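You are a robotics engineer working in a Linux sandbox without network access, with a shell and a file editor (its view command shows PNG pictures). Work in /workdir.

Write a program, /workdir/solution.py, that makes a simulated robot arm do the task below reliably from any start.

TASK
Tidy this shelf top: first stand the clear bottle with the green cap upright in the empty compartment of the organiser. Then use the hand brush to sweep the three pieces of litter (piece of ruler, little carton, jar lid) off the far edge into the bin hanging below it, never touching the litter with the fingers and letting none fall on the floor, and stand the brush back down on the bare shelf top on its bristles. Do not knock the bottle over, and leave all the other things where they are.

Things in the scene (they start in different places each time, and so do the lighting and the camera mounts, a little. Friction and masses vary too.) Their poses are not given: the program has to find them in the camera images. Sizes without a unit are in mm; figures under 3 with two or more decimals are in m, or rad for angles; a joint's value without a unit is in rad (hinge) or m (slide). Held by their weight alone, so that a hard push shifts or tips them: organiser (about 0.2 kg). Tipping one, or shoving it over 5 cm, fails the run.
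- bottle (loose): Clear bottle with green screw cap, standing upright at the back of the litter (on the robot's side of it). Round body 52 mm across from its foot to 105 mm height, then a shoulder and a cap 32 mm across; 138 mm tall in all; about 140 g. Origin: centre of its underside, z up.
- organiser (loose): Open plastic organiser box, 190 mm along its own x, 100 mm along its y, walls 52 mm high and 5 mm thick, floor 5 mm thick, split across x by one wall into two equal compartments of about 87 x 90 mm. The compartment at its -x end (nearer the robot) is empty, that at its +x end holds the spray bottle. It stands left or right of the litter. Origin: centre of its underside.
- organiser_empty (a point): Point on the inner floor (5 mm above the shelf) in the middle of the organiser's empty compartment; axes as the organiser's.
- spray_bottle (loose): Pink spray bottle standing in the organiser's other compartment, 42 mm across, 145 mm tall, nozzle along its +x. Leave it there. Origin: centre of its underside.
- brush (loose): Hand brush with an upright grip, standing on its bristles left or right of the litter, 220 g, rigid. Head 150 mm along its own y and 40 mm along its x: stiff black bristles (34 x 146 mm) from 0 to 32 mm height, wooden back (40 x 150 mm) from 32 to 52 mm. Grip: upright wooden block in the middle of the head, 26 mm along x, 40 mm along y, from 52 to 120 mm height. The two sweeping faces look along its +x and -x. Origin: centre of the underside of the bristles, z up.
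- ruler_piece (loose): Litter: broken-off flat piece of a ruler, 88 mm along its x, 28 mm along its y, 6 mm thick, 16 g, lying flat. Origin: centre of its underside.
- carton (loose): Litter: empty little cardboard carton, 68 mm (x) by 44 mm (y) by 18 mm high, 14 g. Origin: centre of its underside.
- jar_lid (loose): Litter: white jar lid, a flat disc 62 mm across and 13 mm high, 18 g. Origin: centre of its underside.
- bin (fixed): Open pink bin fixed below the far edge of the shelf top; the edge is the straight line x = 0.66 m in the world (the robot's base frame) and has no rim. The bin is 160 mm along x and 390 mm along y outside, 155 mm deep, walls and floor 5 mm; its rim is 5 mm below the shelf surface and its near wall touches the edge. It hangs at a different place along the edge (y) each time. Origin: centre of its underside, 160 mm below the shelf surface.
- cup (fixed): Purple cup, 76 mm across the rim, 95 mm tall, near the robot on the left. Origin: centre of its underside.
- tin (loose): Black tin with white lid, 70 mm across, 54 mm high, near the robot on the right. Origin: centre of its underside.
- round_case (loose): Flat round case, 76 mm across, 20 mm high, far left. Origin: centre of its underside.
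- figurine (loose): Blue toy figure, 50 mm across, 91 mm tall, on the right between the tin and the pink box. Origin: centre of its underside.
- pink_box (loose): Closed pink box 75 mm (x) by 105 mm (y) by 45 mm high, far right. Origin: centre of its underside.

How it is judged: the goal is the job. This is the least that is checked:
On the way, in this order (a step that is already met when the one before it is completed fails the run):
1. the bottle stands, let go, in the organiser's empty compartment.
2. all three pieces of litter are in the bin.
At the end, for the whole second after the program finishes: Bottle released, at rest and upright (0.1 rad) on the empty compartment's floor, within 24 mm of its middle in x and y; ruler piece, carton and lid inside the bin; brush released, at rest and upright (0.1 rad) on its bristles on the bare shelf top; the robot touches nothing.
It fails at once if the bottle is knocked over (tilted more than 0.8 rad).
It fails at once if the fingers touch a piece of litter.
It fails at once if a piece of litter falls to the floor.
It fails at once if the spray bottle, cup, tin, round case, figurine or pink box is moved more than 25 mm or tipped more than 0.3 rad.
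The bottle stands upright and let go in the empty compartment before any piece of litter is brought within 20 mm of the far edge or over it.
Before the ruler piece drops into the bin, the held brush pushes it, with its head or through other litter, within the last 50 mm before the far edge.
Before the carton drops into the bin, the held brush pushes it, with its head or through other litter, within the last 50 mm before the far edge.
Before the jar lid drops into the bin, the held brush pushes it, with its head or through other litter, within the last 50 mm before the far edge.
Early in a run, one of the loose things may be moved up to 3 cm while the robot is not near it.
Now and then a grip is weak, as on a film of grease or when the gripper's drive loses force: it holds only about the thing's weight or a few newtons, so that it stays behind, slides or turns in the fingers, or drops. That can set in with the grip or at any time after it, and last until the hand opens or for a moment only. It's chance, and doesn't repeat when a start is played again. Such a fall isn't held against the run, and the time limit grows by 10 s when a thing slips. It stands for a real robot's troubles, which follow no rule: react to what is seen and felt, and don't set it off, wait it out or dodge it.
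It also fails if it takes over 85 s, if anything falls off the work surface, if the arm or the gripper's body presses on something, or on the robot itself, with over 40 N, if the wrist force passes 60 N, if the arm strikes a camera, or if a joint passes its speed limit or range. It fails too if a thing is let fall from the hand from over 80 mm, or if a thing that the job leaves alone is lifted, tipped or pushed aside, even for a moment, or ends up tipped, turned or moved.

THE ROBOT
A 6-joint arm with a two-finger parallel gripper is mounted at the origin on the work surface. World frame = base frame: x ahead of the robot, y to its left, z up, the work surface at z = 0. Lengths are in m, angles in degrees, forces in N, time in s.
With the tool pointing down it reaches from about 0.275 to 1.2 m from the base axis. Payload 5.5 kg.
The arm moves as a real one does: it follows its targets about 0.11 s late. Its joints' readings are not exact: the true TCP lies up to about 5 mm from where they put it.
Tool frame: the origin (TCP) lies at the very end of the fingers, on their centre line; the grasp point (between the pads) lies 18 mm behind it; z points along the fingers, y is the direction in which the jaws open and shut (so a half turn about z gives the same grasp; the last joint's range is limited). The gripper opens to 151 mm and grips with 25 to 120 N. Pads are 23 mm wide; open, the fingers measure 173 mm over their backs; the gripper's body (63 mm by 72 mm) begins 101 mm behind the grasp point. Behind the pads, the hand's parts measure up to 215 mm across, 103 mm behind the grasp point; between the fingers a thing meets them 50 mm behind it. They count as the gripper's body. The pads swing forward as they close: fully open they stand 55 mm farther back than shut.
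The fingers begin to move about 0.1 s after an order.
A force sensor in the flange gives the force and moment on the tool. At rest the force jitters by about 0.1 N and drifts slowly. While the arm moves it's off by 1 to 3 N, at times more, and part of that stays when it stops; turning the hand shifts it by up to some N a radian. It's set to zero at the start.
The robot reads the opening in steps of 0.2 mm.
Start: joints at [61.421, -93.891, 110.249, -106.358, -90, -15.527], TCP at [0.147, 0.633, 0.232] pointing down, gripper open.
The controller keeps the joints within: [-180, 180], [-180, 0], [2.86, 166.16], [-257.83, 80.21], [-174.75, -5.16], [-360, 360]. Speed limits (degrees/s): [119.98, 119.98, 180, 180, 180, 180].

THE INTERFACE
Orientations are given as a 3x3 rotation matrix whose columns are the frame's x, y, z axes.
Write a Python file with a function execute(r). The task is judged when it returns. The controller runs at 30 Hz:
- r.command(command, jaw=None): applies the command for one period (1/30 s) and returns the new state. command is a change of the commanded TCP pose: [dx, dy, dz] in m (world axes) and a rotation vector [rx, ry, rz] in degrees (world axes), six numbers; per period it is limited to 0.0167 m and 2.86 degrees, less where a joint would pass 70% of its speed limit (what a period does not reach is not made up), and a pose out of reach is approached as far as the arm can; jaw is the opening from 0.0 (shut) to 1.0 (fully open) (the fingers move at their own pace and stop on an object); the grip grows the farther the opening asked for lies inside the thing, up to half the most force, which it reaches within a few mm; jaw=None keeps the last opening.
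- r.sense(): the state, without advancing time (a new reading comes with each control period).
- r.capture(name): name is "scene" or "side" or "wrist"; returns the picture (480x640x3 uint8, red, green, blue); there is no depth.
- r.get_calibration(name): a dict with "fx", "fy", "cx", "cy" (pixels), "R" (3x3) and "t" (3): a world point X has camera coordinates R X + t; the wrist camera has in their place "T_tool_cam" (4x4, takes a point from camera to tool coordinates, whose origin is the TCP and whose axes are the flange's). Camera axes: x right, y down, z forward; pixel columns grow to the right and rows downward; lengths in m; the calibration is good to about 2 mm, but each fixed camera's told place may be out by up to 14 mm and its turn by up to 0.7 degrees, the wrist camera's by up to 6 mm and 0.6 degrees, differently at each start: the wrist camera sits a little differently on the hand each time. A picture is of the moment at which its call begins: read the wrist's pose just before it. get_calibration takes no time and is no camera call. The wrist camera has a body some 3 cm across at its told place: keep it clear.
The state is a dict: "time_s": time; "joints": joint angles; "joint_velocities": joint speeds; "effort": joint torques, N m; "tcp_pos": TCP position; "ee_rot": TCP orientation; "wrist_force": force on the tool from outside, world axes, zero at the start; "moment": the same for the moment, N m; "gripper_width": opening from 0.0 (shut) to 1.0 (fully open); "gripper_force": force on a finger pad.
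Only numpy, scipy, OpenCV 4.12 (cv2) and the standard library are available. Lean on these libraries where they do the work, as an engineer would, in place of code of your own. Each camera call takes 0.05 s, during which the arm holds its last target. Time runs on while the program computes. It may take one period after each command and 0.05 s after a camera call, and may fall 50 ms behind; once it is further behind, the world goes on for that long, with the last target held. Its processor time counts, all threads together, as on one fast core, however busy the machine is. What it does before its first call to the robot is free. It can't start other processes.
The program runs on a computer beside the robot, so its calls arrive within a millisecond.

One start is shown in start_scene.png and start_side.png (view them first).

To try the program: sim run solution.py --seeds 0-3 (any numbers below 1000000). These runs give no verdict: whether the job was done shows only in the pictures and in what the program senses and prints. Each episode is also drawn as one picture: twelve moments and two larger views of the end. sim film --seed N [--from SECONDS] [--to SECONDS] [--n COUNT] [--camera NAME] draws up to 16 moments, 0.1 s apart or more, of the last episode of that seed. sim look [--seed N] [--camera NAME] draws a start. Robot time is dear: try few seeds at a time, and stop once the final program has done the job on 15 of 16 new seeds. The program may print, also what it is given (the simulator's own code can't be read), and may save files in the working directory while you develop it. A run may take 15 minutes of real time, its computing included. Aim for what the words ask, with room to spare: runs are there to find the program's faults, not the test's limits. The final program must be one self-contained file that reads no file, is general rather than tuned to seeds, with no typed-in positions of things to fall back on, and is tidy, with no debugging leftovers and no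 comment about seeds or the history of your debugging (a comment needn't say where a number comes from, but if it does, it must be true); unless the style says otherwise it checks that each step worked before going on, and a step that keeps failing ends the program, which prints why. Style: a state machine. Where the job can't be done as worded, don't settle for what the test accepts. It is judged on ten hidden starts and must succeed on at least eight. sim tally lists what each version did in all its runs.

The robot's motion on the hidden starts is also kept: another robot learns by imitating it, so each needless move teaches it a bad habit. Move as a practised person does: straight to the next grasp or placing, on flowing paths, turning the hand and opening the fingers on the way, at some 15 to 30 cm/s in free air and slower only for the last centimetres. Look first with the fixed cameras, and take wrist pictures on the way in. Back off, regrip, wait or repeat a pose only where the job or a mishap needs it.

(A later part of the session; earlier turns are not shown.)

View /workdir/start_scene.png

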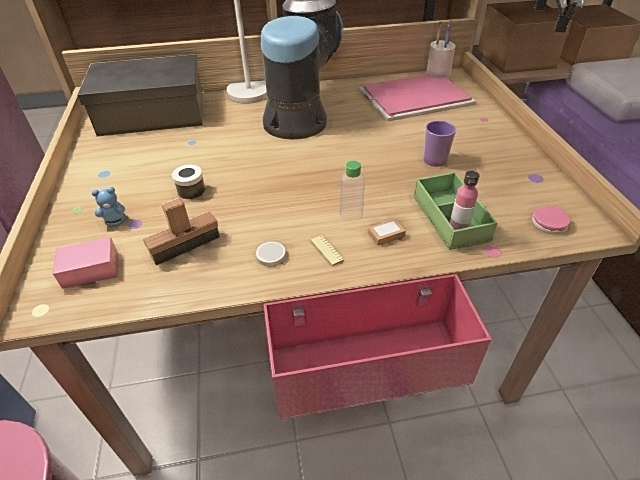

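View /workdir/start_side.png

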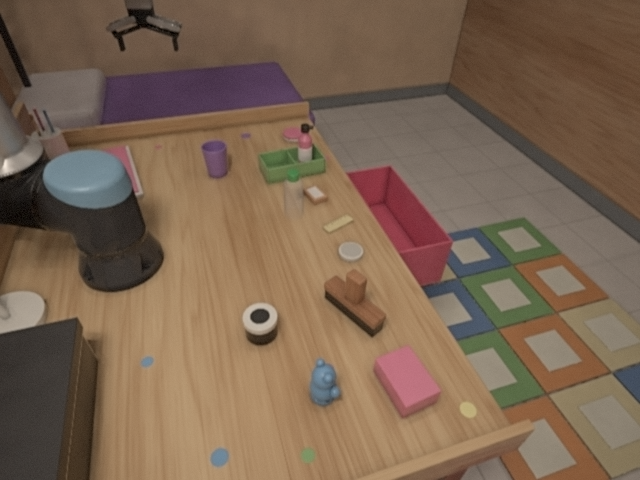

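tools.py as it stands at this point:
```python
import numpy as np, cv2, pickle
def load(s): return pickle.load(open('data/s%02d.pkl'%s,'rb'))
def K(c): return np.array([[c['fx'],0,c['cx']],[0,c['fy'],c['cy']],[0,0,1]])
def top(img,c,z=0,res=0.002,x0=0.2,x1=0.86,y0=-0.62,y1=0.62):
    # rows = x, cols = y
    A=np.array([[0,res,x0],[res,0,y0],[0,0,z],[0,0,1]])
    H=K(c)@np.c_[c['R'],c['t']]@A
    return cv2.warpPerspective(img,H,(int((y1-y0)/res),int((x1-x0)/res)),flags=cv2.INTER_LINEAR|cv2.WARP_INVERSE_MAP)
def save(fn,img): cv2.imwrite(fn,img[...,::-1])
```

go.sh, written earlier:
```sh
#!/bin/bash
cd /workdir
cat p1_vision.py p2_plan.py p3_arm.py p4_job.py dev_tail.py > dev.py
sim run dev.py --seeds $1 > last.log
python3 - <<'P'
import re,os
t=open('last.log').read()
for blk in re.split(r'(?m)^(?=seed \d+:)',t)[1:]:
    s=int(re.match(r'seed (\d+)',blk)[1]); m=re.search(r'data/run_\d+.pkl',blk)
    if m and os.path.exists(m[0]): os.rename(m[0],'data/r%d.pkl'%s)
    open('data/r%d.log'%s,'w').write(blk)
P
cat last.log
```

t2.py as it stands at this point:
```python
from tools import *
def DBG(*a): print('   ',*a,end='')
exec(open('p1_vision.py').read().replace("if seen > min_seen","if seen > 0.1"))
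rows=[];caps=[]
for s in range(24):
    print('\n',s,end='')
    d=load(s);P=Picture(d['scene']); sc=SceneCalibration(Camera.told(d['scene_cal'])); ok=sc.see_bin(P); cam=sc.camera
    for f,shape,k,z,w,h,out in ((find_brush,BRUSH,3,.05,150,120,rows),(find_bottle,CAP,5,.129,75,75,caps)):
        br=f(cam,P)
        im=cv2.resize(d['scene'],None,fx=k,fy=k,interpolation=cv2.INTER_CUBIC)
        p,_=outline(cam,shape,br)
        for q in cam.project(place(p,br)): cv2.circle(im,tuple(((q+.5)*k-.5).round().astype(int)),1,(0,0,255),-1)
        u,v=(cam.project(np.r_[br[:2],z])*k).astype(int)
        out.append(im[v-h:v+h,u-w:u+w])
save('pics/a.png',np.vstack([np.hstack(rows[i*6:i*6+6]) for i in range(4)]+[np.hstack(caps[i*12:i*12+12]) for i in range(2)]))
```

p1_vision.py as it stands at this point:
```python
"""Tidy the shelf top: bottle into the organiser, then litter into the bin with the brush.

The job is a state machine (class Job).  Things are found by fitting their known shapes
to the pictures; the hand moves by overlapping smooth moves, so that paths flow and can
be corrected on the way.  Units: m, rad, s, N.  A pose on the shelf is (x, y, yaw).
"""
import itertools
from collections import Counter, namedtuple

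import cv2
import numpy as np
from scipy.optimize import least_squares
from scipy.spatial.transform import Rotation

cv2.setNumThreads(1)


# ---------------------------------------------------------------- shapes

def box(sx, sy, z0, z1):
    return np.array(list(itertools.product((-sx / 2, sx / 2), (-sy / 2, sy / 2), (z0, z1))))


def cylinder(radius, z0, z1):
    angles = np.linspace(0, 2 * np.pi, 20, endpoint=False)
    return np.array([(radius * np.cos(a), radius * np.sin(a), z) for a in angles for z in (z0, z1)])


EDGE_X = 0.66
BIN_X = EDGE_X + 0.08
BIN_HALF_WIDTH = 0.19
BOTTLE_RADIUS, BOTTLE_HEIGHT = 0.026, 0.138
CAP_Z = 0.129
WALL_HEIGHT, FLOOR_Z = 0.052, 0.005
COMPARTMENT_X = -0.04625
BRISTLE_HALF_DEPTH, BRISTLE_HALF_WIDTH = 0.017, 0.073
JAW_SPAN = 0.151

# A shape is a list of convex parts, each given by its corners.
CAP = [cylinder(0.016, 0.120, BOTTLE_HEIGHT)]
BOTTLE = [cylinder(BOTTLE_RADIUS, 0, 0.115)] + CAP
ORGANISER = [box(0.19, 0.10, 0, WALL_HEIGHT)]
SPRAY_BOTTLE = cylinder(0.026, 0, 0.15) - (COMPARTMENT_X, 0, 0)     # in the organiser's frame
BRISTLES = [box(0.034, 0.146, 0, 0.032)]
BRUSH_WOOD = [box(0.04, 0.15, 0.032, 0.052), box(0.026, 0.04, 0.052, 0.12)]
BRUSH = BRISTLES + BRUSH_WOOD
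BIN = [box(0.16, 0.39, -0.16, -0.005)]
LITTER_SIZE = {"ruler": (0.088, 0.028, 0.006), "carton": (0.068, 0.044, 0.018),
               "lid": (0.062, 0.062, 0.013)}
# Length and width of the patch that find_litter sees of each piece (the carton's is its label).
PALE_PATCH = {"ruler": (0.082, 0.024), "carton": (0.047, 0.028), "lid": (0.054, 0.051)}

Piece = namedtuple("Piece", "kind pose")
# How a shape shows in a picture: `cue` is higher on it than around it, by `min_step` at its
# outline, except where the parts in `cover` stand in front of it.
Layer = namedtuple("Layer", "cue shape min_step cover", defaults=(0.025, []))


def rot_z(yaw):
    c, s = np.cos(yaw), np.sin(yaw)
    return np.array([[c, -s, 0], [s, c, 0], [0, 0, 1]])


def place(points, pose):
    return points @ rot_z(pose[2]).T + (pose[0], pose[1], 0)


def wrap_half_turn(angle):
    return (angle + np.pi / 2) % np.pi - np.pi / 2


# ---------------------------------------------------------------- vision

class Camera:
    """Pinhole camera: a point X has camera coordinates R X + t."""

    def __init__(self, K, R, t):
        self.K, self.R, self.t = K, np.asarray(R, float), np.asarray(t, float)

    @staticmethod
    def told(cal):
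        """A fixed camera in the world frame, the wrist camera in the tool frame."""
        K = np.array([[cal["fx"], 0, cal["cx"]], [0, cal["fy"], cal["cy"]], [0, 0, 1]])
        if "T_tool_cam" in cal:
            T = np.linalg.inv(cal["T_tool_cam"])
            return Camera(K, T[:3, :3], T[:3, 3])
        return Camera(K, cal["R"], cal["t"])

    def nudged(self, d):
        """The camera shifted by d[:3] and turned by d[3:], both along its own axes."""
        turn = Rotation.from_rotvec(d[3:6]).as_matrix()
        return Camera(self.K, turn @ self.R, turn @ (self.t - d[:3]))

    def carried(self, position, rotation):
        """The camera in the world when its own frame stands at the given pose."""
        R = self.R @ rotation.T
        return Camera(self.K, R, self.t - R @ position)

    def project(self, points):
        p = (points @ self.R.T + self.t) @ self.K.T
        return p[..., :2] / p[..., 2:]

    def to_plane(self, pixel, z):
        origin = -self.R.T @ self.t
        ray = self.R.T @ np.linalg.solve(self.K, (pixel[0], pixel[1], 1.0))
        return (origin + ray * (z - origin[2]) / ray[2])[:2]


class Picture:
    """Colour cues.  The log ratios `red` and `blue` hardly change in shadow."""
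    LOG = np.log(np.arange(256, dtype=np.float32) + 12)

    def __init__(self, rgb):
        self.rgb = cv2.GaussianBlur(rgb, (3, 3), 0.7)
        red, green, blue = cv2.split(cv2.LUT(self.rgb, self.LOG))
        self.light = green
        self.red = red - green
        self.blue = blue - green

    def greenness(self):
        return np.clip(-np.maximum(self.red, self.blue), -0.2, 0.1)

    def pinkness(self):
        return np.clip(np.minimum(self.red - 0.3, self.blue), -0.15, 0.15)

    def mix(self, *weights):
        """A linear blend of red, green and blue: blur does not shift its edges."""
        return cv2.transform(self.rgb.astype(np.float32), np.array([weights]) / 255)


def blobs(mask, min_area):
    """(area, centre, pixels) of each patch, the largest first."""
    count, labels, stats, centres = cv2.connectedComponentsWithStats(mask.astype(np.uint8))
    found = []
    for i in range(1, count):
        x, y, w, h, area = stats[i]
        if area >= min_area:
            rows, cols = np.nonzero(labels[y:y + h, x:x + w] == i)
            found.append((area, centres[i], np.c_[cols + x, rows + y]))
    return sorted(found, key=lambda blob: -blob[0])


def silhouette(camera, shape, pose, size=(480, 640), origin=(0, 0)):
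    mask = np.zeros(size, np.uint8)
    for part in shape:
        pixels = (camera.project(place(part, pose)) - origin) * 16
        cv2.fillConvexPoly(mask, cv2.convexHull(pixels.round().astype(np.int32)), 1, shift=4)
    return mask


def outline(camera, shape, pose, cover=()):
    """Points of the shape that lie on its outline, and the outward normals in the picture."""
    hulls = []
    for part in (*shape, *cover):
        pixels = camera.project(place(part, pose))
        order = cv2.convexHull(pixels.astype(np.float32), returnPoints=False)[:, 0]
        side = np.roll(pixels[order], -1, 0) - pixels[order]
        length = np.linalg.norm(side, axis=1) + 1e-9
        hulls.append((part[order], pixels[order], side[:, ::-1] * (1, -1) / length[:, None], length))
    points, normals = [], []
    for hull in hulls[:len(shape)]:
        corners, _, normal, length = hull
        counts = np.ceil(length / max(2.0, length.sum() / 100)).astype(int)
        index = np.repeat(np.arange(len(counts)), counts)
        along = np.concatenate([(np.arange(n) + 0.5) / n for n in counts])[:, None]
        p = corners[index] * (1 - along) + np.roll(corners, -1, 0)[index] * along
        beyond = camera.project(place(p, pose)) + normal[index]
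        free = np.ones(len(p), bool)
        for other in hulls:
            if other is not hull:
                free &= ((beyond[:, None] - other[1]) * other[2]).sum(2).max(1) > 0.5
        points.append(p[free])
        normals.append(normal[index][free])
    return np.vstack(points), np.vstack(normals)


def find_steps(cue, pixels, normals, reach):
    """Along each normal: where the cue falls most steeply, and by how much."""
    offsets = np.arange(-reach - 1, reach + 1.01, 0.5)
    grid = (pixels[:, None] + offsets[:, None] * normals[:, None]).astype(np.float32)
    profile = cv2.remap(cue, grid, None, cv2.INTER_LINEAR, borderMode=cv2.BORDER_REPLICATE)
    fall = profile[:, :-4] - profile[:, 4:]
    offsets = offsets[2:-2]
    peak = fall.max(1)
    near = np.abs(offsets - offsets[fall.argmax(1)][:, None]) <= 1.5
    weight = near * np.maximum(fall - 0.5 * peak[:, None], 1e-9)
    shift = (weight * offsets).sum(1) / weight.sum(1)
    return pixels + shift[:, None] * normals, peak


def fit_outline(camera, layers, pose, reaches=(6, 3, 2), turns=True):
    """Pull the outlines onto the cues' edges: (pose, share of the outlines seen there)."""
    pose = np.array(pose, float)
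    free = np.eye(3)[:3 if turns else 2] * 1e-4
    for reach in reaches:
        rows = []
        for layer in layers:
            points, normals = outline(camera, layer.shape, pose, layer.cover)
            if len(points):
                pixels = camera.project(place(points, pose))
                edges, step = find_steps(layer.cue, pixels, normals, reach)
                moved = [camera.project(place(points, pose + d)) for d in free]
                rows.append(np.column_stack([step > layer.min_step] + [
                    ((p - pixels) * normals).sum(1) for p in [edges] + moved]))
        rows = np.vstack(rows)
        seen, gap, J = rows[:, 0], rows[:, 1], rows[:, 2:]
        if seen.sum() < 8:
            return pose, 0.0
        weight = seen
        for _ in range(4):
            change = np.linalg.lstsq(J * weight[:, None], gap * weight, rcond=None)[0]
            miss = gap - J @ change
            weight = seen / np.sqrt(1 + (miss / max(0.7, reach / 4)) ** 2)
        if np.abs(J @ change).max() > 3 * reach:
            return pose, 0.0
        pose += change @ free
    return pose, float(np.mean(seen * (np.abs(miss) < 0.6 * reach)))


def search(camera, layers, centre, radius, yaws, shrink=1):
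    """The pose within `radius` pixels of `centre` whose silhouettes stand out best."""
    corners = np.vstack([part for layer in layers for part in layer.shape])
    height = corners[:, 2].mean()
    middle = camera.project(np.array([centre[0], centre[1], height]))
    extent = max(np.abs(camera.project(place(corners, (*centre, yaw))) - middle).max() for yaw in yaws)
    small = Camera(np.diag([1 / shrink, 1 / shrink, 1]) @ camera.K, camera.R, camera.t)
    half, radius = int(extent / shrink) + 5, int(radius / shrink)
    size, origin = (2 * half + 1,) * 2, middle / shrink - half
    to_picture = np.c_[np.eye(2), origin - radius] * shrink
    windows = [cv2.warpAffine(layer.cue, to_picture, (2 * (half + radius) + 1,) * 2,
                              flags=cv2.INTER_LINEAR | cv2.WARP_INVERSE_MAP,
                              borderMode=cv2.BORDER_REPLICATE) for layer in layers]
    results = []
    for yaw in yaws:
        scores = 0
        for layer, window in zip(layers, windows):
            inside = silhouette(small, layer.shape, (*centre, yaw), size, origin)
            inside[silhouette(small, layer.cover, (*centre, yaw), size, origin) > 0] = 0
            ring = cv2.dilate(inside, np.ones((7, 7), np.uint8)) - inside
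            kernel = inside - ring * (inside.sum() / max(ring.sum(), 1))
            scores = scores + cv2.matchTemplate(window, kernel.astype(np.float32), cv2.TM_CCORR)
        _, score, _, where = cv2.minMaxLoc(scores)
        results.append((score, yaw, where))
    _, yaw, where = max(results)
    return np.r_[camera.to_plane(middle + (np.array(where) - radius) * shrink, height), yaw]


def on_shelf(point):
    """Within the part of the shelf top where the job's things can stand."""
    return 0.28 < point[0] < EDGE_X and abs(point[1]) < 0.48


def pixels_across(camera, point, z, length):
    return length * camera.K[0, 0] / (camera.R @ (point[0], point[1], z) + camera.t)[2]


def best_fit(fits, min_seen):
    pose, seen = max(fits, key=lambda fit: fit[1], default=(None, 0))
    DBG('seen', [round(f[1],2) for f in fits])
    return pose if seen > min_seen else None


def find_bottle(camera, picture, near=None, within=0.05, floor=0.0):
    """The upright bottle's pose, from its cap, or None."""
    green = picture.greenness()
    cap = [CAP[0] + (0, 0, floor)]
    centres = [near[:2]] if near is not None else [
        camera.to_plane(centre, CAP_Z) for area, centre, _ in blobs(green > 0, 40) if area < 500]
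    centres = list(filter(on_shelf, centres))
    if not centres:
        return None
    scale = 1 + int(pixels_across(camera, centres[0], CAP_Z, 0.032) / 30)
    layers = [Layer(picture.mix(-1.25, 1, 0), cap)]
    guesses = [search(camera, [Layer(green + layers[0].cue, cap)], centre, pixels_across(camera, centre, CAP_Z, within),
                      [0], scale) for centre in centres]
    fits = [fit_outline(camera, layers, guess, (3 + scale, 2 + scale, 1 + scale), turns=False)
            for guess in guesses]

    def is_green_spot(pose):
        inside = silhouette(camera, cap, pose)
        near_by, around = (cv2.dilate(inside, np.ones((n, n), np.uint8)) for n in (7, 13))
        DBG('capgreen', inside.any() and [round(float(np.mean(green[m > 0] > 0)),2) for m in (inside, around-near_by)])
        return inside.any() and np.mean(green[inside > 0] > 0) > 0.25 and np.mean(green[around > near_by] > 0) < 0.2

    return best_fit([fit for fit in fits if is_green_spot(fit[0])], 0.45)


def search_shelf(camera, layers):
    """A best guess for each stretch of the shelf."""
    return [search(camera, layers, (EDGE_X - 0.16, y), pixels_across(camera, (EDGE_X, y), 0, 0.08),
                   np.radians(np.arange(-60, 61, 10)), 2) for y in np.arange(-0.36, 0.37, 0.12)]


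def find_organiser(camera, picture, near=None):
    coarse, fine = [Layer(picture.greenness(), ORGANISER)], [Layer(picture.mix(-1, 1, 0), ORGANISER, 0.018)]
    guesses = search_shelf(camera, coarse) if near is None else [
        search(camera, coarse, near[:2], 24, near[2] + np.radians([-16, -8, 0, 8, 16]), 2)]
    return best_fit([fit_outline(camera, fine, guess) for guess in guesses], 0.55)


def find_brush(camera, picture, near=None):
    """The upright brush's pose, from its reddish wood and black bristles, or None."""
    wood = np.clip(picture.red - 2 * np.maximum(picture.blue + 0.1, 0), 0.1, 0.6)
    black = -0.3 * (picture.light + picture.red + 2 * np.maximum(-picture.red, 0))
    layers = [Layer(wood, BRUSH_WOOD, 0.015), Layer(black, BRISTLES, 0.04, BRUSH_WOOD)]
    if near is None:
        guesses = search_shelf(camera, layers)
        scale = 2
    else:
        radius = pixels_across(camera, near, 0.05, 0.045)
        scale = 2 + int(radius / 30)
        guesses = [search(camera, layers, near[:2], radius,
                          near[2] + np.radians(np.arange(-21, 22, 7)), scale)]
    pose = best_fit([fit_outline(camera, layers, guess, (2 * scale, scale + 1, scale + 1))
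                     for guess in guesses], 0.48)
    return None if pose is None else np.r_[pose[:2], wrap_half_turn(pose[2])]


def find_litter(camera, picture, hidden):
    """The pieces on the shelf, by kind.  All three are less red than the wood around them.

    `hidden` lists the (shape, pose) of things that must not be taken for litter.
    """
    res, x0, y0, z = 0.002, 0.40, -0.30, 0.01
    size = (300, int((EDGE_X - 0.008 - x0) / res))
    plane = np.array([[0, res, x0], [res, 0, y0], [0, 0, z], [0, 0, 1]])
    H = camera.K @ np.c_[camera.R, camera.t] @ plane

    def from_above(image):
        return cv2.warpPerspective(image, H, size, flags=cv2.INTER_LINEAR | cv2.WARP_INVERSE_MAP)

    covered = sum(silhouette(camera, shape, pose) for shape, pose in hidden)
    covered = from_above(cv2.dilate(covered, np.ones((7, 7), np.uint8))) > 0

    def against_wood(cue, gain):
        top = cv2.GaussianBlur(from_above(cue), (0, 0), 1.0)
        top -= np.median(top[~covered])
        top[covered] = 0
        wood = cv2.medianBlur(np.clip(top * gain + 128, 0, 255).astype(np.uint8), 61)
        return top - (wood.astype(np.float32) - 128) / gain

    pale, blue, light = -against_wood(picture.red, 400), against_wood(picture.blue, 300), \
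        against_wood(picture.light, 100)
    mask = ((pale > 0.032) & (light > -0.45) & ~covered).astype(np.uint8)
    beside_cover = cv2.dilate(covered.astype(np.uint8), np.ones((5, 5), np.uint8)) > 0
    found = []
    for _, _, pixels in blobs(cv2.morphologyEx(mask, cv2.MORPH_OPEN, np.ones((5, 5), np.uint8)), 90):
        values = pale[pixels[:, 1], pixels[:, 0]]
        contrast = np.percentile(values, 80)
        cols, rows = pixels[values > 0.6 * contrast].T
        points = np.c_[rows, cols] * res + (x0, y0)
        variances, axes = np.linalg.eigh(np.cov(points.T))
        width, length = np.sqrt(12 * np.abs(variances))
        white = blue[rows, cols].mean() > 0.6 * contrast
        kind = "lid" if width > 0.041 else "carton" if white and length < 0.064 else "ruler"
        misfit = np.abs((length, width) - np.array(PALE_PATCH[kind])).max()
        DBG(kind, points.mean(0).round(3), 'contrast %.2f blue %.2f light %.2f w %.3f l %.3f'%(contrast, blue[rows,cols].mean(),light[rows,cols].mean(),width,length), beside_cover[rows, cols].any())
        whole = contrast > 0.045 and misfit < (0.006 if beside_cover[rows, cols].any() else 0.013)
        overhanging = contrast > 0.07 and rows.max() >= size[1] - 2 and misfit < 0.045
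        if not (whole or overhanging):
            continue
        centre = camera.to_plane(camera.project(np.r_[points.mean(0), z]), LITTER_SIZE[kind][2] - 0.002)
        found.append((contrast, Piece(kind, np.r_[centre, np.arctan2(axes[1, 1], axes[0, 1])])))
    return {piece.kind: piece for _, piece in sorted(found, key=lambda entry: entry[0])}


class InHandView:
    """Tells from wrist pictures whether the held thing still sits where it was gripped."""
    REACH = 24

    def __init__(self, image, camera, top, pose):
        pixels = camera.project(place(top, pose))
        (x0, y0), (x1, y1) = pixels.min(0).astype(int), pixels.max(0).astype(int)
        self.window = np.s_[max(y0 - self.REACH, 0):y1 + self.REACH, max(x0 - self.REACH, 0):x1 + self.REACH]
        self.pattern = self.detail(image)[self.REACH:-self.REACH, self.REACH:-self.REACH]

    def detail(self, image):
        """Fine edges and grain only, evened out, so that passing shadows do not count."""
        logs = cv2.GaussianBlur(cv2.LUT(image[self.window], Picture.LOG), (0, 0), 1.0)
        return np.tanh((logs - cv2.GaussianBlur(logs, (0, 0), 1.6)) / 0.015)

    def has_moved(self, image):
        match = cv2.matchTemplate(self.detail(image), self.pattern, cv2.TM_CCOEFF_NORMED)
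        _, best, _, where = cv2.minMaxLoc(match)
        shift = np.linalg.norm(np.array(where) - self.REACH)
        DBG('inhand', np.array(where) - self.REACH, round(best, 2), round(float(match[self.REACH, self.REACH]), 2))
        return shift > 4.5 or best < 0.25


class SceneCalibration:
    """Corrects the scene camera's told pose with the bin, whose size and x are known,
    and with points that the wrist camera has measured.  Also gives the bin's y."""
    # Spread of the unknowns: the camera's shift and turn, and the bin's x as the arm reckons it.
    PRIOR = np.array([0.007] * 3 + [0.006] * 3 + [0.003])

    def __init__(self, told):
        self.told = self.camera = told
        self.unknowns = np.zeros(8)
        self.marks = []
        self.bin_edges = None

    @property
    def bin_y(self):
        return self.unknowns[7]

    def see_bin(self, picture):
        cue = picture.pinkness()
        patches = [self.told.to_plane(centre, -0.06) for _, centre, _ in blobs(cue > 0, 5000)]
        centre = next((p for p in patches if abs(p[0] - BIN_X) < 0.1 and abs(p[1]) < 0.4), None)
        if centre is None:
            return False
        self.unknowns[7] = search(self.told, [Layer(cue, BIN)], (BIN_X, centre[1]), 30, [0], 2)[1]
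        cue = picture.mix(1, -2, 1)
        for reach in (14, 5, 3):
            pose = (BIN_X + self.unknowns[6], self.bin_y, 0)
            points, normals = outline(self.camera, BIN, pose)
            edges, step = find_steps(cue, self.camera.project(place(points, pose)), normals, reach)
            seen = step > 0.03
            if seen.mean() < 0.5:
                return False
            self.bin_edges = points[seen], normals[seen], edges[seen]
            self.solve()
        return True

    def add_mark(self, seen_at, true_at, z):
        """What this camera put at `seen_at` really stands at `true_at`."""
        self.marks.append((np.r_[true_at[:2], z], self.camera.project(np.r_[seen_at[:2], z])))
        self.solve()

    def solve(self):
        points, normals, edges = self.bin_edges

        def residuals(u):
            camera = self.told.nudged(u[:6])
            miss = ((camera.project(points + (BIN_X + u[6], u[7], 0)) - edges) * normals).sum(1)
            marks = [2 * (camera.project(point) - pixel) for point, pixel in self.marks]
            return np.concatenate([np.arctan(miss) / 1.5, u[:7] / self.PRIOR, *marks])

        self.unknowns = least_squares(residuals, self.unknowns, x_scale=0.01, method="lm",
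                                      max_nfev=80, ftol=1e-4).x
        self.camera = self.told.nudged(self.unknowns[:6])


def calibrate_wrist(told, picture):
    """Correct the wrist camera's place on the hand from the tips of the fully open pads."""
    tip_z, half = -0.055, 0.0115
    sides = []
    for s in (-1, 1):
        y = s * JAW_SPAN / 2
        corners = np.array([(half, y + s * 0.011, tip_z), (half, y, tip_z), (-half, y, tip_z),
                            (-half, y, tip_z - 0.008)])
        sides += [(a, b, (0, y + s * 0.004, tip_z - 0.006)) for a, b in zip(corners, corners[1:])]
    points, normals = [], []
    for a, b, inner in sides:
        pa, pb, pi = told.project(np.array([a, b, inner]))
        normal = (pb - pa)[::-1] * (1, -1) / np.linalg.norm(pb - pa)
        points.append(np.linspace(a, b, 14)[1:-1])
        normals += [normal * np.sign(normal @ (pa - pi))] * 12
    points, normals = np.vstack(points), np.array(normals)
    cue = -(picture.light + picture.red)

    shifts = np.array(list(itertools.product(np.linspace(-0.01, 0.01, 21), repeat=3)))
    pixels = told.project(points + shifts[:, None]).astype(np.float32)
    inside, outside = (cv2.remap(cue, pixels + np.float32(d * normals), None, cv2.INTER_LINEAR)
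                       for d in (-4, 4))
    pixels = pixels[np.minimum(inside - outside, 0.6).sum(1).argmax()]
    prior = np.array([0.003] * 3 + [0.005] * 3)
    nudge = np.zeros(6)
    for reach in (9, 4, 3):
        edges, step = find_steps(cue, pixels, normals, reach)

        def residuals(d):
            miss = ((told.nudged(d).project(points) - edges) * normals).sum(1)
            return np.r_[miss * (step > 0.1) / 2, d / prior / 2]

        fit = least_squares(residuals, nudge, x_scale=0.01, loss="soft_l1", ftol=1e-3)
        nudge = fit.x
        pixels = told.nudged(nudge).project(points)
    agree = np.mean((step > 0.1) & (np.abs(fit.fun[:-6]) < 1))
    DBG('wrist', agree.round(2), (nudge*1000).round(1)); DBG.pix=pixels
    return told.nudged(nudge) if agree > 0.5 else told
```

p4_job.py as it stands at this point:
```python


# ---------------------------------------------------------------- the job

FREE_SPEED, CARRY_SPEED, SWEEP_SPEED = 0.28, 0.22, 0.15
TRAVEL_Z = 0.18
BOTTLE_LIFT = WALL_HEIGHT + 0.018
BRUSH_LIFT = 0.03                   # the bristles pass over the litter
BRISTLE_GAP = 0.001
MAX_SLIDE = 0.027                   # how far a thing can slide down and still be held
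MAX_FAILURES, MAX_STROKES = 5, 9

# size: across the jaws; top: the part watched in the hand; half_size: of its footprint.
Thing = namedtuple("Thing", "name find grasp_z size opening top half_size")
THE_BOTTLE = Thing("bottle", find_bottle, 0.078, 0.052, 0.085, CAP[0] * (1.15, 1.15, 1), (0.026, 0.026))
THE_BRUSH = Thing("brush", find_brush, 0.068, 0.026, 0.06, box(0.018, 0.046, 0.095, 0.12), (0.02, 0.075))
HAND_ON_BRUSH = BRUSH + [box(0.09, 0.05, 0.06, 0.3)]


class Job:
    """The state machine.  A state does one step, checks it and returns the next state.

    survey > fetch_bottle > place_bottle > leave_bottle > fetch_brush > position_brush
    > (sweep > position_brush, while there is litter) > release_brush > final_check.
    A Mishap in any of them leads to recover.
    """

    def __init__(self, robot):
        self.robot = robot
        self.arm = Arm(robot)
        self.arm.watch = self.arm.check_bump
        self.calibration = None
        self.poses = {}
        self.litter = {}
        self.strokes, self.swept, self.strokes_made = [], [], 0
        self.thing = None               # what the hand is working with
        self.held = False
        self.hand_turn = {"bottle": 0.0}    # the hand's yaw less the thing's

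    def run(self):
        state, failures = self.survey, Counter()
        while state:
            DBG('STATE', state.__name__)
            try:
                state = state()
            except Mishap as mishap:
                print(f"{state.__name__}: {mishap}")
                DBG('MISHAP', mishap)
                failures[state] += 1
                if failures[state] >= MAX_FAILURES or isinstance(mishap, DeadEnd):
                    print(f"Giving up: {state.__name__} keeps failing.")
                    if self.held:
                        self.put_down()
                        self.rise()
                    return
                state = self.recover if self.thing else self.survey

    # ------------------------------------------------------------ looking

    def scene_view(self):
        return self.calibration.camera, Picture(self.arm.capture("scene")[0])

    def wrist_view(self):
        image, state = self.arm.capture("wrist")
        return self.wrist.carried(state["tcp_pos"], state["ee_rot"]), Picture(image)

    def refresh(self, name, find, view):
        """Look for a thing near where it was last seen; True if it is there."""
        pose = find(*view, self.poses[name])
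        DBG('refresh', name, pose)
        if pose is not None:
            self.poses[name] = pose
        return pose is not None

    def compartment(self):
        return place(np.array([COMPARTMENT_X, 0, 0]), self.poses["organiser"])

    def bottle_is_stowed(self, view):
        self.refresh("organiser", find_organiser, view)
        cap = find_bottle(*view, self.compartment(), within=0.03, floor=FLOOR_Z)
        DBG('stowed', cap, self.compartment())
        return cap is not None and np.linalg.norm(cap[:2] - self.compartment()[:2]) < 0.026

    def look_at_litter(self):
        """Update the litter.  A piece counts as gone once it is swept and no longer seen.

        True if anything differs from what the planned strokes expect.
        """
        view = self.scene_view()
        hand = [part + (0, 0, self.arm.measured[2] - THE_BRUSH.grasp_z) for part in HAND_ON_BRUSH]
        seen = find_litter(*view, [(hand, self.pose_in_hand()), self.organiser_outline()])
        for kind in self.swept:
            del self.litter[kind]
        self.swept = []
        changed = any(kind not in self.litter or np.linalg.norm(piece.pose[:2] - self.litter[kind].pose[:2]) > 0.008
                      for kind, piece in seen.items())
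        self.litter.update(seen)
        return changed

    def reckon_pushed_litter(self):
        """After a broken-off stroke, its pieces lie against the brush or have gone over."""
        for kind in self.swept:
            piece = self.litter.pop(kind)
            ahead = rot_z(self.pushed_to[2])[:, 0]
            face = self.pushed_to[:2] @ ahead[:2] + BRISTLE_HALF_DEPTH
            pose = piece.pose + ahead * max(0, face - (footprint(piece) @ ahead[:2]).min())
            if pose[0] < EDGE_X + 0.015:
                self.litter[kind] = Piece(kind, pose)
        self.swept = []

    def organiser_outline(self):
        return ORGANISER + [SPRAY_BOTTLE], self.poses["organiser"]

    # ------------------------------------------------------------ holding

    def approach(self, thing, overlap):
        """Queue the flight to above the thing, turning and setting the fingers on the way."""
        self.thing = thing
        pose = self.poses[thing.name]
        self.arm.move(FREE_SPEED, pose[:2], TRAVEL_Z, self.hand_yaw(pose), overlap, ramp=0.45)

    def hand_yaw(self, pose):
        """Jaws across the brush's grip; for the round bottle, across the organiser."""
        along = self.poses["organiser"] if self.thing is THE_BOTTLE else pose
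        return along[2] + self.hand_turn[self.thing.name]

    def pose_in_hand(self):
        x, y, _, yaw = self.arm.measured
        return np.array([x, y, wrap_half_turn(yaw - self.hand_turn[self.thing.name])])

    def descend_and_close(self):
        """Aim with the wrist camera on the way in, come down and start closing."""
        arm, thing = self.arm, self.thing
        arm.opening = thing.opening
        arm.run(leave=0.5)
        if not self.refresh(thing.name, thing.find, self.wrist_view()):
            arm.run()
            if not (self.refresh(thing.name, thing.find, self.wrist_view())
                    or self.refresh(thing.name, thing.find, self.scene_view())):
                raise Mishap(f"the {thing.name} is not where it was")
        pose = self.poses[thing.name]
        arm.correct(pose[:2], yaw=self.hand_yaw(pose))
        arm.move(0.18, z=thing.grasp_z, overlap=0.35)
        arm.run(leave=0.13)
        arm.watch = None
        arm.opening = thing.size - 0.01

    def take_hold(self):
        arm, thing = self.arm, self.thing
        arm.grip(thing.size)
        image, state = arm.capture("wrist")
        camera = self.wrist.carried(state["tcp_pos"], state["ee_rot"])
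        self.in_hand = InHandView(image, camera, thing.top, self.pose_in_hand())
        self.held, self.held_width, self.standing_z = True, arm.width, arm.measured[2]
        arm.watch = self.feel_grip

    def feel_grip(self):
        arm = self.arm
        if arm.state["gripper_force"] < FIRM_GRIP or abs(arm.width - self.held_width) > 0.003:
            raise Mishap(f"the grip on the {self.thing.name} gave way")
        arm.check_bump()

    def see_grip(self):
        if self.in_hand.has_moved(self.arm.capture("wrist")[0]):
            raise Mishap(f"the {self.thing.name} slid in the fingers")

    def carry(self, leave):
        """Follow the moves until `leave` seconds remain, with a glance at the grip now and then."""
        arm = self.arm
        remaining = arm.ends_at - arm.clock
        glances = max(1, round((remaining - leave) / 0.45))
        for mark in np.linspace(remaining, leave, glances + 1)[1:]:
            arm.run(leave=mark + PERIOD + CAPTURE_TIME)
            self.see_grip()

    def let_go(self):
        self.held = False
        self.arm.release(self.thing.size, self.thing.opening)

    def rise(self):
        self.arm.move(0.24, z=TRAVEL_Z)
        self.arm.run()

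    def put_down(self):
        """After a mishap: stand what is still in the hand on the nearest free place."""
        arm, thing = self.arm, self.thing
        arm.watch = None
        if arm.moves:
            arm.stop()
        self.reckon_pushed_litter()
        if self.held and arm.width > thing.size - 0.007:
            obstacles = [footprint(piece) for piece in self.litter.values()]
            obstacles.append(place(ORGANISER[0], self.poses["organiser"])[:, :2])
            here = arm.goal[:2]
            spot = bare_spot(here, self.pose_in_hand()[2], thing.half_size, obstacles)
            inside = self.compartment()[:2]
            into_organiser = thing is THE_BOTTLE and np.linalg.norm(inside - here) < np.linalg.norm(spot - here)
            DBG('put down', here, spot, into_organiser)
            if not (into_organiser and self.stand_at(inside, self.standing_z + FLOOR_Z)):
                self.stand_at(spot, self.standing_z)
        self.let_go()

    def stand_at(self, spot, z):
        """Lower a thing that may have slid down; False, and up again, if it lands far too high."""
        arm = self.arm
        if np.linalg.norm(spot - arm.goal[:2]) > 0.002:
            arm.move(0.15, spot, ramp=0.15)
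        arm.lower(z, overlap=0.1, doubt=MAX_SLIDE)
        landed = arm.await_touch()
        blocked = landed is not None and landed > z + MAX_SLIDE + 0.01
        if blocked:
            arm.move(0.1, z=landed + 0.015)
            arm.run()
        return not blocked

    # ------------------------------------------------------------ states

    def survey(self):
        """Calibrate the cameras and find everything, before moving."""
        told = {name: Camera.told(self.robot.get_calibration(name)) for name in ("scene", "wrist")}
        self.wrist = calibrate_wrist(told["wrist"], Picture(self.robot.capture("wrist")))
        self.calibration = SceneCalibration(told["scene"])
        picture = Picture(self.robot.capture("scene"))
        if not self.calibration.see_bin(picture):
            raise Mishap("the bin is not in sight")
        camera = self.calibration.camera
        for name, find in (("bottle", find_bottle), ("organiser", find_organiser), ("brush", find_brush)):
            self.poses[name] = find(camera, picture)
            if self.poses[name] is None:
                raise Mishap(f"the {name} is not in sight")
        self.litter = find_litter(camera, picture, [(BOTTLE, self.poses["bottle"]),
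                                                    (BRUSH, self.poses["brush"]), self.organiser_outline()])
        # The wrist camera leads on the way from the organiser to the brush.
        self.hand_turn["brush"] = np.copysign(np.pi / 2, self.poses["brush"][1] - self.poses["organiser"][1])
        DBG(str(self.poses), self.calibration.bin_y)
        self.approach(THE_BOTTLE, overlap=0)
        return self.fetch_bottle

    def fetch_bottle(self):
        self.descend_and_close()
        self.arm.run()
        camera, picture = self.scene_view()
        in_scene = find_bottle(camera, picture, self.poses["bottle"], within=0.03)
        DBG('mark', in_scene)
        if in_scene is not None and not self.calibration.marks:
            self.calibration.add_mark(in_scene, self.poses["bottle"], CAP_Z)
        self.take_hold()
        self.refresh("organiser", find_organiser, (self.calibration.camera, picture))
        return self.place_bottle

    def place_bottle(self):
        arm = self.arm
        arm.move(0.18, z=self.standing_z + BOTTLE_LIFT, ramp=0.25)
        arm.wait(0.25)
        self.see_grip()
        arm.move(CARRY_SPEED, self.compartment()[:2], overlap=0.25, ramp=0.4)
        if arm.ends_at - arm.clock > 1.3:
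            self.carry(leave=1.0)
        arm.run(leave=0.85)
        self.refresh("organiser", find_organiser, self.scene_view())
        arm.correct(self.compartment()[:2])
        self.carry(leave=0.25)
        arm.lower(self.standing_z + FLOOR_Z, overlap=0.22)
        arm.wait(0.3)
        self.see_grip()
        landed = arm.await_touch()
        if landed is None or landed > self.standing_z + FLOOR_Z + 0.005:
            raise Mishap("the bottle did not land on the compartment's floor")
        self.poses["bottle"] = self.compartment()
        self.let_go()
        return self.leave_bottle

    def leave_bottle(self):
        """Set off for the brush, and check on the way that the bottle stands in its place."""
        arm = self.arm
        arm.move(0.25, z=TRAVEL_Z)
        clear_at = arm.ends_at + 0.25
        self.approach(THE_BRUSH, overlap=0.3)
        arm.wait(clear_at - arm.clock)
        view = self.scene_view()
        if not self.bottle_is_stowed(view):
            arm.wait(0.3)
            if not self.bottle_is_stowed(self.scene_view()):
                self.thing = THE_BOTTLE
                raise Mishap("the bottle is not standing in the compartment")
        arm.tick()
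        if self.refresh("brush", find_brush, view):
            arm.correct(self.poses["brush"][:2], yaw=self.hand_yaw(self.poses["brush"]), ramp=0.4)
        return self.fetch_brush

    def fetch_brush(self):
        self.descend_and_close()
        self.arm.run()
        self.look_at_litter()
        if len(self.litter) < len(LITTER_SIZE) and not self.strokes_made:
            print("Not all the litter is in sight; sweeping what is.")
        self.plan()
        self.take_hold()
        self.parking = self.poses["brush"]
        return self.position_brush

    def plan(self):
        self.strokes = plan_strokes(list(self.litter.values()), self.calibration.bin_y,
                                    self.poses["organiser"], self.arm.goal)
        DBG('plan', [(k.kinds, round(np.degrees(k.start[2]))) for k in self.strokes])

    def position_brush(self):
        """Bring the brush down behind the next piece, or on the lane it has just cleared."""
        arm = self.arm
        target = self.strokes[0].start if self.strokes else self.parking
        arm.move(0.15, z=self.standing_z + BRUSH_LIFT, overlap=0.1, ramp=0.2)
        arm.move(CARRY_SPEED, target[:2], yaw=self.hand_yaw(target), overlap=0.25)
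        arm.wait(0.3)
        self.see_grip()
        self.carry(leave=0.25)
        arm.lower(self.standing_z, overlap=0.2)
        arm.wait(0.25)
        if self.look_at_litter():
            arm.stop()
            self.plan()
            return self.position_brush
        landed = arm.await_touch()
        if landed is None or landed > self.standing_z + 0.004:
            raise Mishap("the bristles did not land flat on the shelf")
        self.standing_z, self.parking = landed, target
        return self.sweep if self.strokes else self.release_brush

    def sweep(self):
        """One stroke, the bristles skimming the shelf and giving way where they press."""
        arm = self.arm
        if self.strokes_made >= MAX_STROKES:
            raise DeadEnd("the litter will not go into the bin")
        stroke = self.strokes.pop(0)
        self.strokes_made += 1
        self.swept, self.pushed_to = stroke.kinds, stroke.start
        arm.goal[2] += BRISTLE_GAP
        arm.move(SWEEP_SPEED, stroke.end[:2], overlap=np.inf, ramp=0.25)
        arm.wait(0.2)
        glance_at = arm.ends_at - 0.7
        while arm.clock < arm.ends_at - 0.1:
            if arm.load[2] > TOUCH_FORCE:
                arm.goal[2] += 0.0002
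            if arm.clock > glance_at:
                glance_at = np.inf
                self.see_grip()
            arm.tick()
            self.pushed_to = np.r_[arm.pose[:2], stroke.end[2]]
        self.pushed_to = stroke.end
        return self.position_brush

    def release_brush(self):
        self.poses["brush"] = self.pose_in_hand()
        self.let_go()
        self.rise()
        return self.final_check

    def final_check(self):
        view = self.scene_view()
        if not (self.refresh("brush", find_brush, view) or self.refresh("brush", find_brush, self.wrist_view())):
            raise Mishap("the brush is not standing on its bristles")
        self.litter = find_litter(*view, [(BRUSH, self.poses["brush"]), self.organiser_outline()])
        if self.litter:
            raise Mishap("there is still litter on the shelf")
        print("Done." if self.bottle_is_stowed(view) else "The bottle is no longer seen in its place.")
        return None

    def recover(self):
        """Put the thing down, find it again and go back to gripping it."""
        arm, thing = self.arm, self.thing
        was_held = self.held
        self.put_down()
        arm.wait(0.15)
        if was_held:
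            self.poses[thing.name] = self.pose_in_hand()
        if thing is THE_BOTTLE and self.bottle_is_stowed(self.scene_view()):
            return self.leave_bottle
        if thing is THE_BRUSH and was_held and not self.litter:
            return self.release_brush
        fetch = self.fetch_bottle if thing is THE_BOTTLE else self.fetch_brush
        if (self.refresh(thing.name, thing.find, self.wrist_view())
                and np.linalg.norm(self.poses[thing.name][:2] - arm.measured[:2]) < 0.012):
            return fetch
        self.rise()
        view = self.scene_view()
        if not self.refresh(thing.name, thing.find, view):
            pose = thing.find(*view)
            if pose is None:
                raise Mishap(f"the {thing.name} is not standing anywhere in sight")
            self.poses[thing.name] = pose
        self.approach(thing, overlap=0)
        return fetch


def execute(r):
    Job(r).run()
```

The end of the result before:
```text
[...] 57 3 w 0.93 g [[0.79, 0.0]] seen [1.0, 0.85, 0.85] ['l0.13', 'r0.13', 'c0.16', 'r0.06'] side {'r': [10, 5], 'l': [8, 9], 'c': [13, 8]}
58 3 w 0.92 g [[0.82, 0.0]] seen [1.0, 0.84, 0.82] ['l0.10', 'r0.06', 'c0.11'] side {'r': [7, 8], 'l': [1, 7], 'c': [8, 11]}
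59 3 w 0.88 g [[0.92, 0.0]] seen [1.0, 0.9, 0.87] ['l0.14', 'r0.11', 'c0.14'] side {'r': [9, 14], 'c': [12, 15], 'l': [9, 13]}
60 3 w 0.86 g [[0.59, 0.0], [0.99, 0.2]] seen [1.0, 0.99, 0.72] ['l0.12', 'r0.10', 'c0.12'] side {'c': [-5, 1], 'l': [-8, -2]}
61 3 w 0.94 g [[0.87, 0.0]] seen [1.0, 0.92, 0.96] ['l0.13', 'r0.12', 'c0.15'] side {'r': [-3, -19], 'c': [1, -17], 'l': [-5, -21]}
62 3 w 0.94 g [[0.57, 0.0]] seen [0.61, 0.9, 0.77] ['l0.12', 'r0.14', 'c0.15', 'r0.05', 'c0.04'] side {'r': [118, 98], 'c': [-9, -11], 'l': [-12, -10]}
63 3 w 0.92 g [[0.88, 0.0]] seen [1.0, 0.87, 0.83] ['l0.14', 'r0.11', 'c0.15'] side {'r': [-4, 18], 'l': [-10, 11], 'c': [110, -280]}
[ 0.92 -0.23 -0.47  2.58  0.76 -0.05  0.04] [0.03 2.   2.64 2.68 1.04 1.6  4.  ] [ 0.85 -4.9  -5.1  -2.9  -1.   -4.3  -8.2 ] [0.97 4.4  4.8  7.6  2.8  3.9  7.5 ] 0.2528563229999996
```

```bash
cd /workdir; python3 - <<'E'
def sub(s,a,b):
    assert a in s, a
    return s.replace(a,b)
s=open('p1_vision.py').read()
s=sub(s,"tip_z, half = -0.055","tip_z, half = -0.057")
s=sub(s,"rows.max() >= size[1] - 2 and misfit < 0.045","rows.max() >= size[1] - 2 and width > 0.016 and misfit < 0.045")
s=sub(s,"        if not (whole or overhanging):","        DBG('gate',kind,round(contrast,3),round(misfit,3),whole,overhanging)\n        if not (whole or overhanging):")
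open('p1_vision.py','w').write(s)
s=open('p4_job.py').read()
s=sub(s,'''        if len(self.litter) < len(LITTER_SIZE) and not self.strokes_made:
            print("Not all the litter is in sight; sweeping what is.")
''','')
s=sub(s,"self.strokes, self.swept, self.strokes_made = [], [], 0","self.strokes, self.strokes_made = [], []\n        self.swept = []                 # kinds in the latest stroke, not yet seen to be gone")
s=sub(s,"if self.strokes_made >= MAX","if len(self.strokes_made) >= MAX")
s=sub(s,"self.strokes_made += 1","self.strokes_made.append(stroke)")
s=sub(s,'''        print("Done." if self.bottle_is_stowed(view) else "The bottle is no longer seen in its place.")
''','''        missed = set(LITTER_SIZE).difference(*(stroke.kinds for stroke in self.strokes_made))
        if missed:
            raise DeadEnd(f"never found the {' or the '.join(sorted(missed))}")
        if not self.bottle_is_stowed(view):
            raise DeadEnd("the bottle is no longer standing in its compartment")
        print("Done.")
''')
s=sub(s,'''print(f"Giving up: {state.__name__} keeps failing.")''','''print(f"Giving up in {state.__name__}: {mishap}")''')
open('p4_job.py','w').write(s)
E
cat > t8.py <<'E'
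from tools import *
L_=[]
def DBG(*a): L_.append(a)
exec(open('p1_vision.py').read())
T=[]
for s in range(64):
    L_.clear()
    d=load(s);P=Picture(d['scene']); sc=SceneCalibration(Camera.told(d['scene_cal'])); ok=sc.see_bin(P); cam=sc.camera
    b=find_bottle(cam,P); o=find_organiser(cam,P); br=find_brush(cam,P)
    find_litter(cam,P,[(BOTTLE,b),(ORGANISER+[SPRAY_BOTTLE],o),(BRUSH,br)])
    G=sorted([a[1:] for a in L_ if a[0]=='gate'],key=lambda a:-a[1]); T+=[g[2] for g in G[:3]]
    if G[3:]: print(s,[(g[0],float(g[1]),float(g[2]),bool(g[3] or g[4])) for g in G[3:]])
print(np.percentile(T,[50,90,99,100]))
E
python3 t8.py
cat > brief.sh <<'E'
grep -E "^seed|peaks|MISHAP|Done|Giving|Trace|Error|line |put down|touch|plan \[|stowed|None" "$@" | sed 's/(forces.*limit)//'
E
./go.sh 4-11 | bash brief.sh
```

```text
2 [('ruler', 0.03999999910593033, 0.01, False)]
9 [('ruler', 0.04600000008940697, 0.041, False), ('ruler', 0.0430000014603138, 0.051, False)]
17 [('ruler', 0.03999999910593033, 0.057, False)]
31 [('carton', 0.052000001072883606, 0.016, False), ('carton', 0.04100000113248825, 0.024, False)]
33 [('ruler', 0.04500000178813934, 0.056, False)]
35 [('ruler', 0.04100000113248825, 0.029, False), ('carton', 0.039000000804662704, 0.016, False), ('carton', 0.039000000804662704, 0.013, False), ('carton', 0.03799999877810478, 0.015, False)]
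43 [('ruler', 0.04600000008940697, 0.046, False)]
45 [('carton', 0.04100000113248825, 0.013, False)]
46 [('ruler', 0.06199999898672104, 0.051, False), ('carton', 0.039000000804662704, 0.016, False)]
52 [('ruler', 0.04100000113248825, 0.051, False), ('ruler', 0.03799999877810478, 0.052, False)]
54 [('carton', 0.05000000074505806, 0.012, True), ('ruler', 0.03999999910593033, 0.036, False)]
55 [('ruler', 0.05000000074505806, 0.058, False), ('ruler', 0.04600000008940697, 0.057, False)]
56 [('ruler', 0.050999999046325684, 0.058, False), ('ruler', 0.04600000008940697, 0.049, False), ('ruler', 0.0430000014603138, 0.007, False)]
57 [('ruler', 0.05999999865889549, 0.044, False)]
62 [('ruler', 0.050999999046325684, 0.027, False), ('carton', 0.039000000804662704, 0.01, False)]
[0.002 0.003 0.005 0.006]
seed 4: ran (23.24 s, 0.23 s of it while the program computed)
  peaks : {'wrist_N': 14.49, 'joint_speed': 0.35}
    Done.
     6.11 touch 0.0839 [-1.8829 -0.5174 10.6209]
     7.24 stowed [0.4339 0.2845 0.    ] [0.4361 0.2867 0.    ]
     9.78 plan [(['lid'], 0), (['ruler'], 0), (['carton'], 0)]
    11.69 touch 0.0686 [-0.3013  0.3616 11.9601]
    14.68 touch 0.0686 [-5.7926  3.0819 16.6462]
    17.96 touch 0.0687 [-3.4126  0.344  12.8513]
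    20.93 touch 0.0687 [-1.914   0.4688  8.465 ]
    21.89 stowed [0.434  0.2844 0.    ] [0.4361 0.2869 0.    ]
seed 5: ran (24.69 s, 0.21 s of it while the program computed)
  peaks : {'wrist_N': 16.74, 'joint_speed': 0.41}
    Done.
     6.92 touch 0.0839 [-4.1655 -2.3047 15.9192]
     8.09 stowed [0.4493 0.2755 0.    ] [0.4491 0.2795 0.    ]
    10.69 plan [(['carton'], -7), (['ruler'], 30), (['lid'], 0)]
    13.31 touch 0.0687 [-4.614   0.0247 14.9154]
    16.26 touch 0.0685 [-6.2884  4.1322 17.575 ]
    19.74 touch 0.0686 [-2.5546 -0.0074 15.3617]
    22.38 touch 0.0686 [-5.358   0.2938 17.4806]
    23.34 stowed [0.4494 0.2755 0.    ] [0.4494 0.2795 0.    ]
seed 6: ran (24.32 s, 0.22 s of it while the program computed)
  peaks : {'wrist_N': 13.85, 'joint_speed': 0.39}
    Done.
     6.85 touch 0.0839 [-0.4819  2.1637 11.7988]
     7.98 stowed [ 0.4473 -0.2996  0.    ] [ 0.4453 -0.2998  0.    ]
    10.65 plan [(['carton'], -7), (['lid'], 0), (['ruler'], 7)]
    12.63 touch 0.0685 [-4.1256  1.3461 14.9046]
    15.82 touch 0.0685 [-3.7733  2.3266 14.4146]
    18.83 touch 0.0686 [-0.6104  1.3219  4.1656]
    22.00 touch 0.0684 [-1.8434  1.9797 12.7205]
    22.97 stowed [ 0.4474 -0.2996  0.    ] [ 0.4452 -0.2998  0.    ]
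seed 7: ran (23.85 s, 0.28 s of it while the program computed)
  peaks : {'wrist_N': 13.44, 'joint_speed': 0.35}
    Done.
     6.42 touch 0.0839 [-3.2868 -2.5934 13.397 ]
     7.56 stowed [0.4451 0.3    0.    ] [0.4467 0.3023 0.    ]
    10.16 plan [(['ruler'], 30), (['carton'], 0), (['lid'], 0)]
    12.04 touch 0.0686 [-0.2975  0.7887  5.1389]
    15.59 touch 0.0685 [-1.4207  0.5327 11.9104]
    18.77 touch 0.0686 [ 0.1862  0.0429 10.0646]
    21.48 touch 0.0686 [-3.8077  0.2727 12.7456]
    22.44 stowed [0.445  0.3001 0.    ] [0.4468 0.303  0.    ]
seed 8: ran (24.49 s, 0.17 s of it while the program computed)
  peaks : {'wrist_N': 15.58, 'joint_speed': 0.35}
    Done.
     6.76 touch 0.0839 [-3.5585  0.0509 11.6238]
     7.92 stowed [0.475 0.296 0.   ] [0.474  0.3013 0.    ]
     8.01 refresh brush None
    10.59 plan [(['lid'], 30), (['ruler'], 0), (['carton'], 0)]
    12.57 touch 0.0686 [-3.2178  2.8793 13.9519]
    15.72 touch 0.0687 [-2.13   -0.6491 11.6084]
    19.21 touch 0.0687 [-3.68    0.4166 16.1368]
    22.18 touch 0.0687 [-5.2773 -0.6844 16.7504]
    23.14 stowed [0.475  0.2958 0.    ] [0.4741 0.3013 0.    ]
seed 9: ran (24.52 s, 0.16 s of it while the program computed)
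  peaks : {'wrist_N': 13.47, 'joint_speed': 0.35}
    Done.
     7.03 touch 0.084 [-1.074   0.9932  5.4874]
     8.16 stowed [ 0.4947 -0.316   0.    ] [ 0.4893 -0.3198  0.    ]
    10.89 plan [(['lid'], -2), (['ruler'], 0), (['carton'], 0)]
    12.78 touch 0.0685 [-3.639   0.0337 15.0488]
    15.72 touch 0.0684 [-4.1158  1.5792 16.4352]
    19.11 touch 0.0684 [-0.514   0.5799 10.6182]
    22.21 touch 0.0684 [-2.1843  1.7186 14.1445]
    23.18 stowed [ 0.4943 -0.3158  0.    ] [ 0.489  -0.3199  0.    ]
seed 10: ran (24.77 s, 0.27 s of it while the program computed)
  peaks : {'wrist_N': 15.76, 'joint_speed': 0.35}
    Done.
     7.00 touch 0.084 [-0.6429  1.6678  6.7598]
     8.13 stowed [ 0.4856 -0.3002  0.    ] [ 0.4823 -0.304   0.    ]
     8.22 refresh brush None
    10.80 plan [(['lid'], -15), (['carton'], 2), (['ruler'], 0)]
    12.68 touch 0.0686 [-6.2106 -0.8164 17.9238]
    15.77 touch 0.0686 [-5.0228  2.8057 17.8682]
    19.05 touch 0.0686 [-1.9625  2.7161 13.1494]
    22.37 touch 0.0687 [-4.1365  3.8158 17.907 ]
    23.33 stowed [ 0.4858 -0.3002  0.    ] [ 0.4821 -0.304   0.    ]
seed 11: ran (24.14 s, 0.19 s of it while the program computed)
  peaks : {'wrist_N': 14.28, 'joint_speed': 0.35}
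    Done.
     7.04 touch 0.0838 [-2.2789 -0.5645 11.6622]
     8.21 stowed [0.4348 0.2851 0.    ] [0.4364 0.2908 0.    ]
    10.78 plan [(['carton'], 5), (['lid'], 0), (['ruler'], -7)]
    12.62 touch 0.0686 [-6.2107  3.7075 18.082 ]
    15.74 touch 0.0686 [-4.2348  1.3949 17.1234]
    18.79 touch 0.0686 [-0.4239  0.6582 11.4551]
    21.82 touch 0.0686 [-2.3277  0.4385 13.6487]
    22.79 stowed [0.4349 0.285  0.    ] [0.4364 0.2904 0.    ]
seed 4 drawn, picture: /workdir/pics/film_81_4.png
seed 5 drawn, picture: /workdir/pics/film_81_5.png
seed 6 drawn, picture: /workdir/pics/film_81_6.png
seed 7 drawn, picture: /workdir/pics/film_81_7.png
seed 8 drawn, picture: /workdir/pics/film_81_8.png
seed 9 drawn, picture: /workdir/pics/film_81_9.png
seed 10 drawn, picture: /workdir/pics/film_81_10.png
seed 11 drawn, picture: /workdir/pics/film_81_11.png
```

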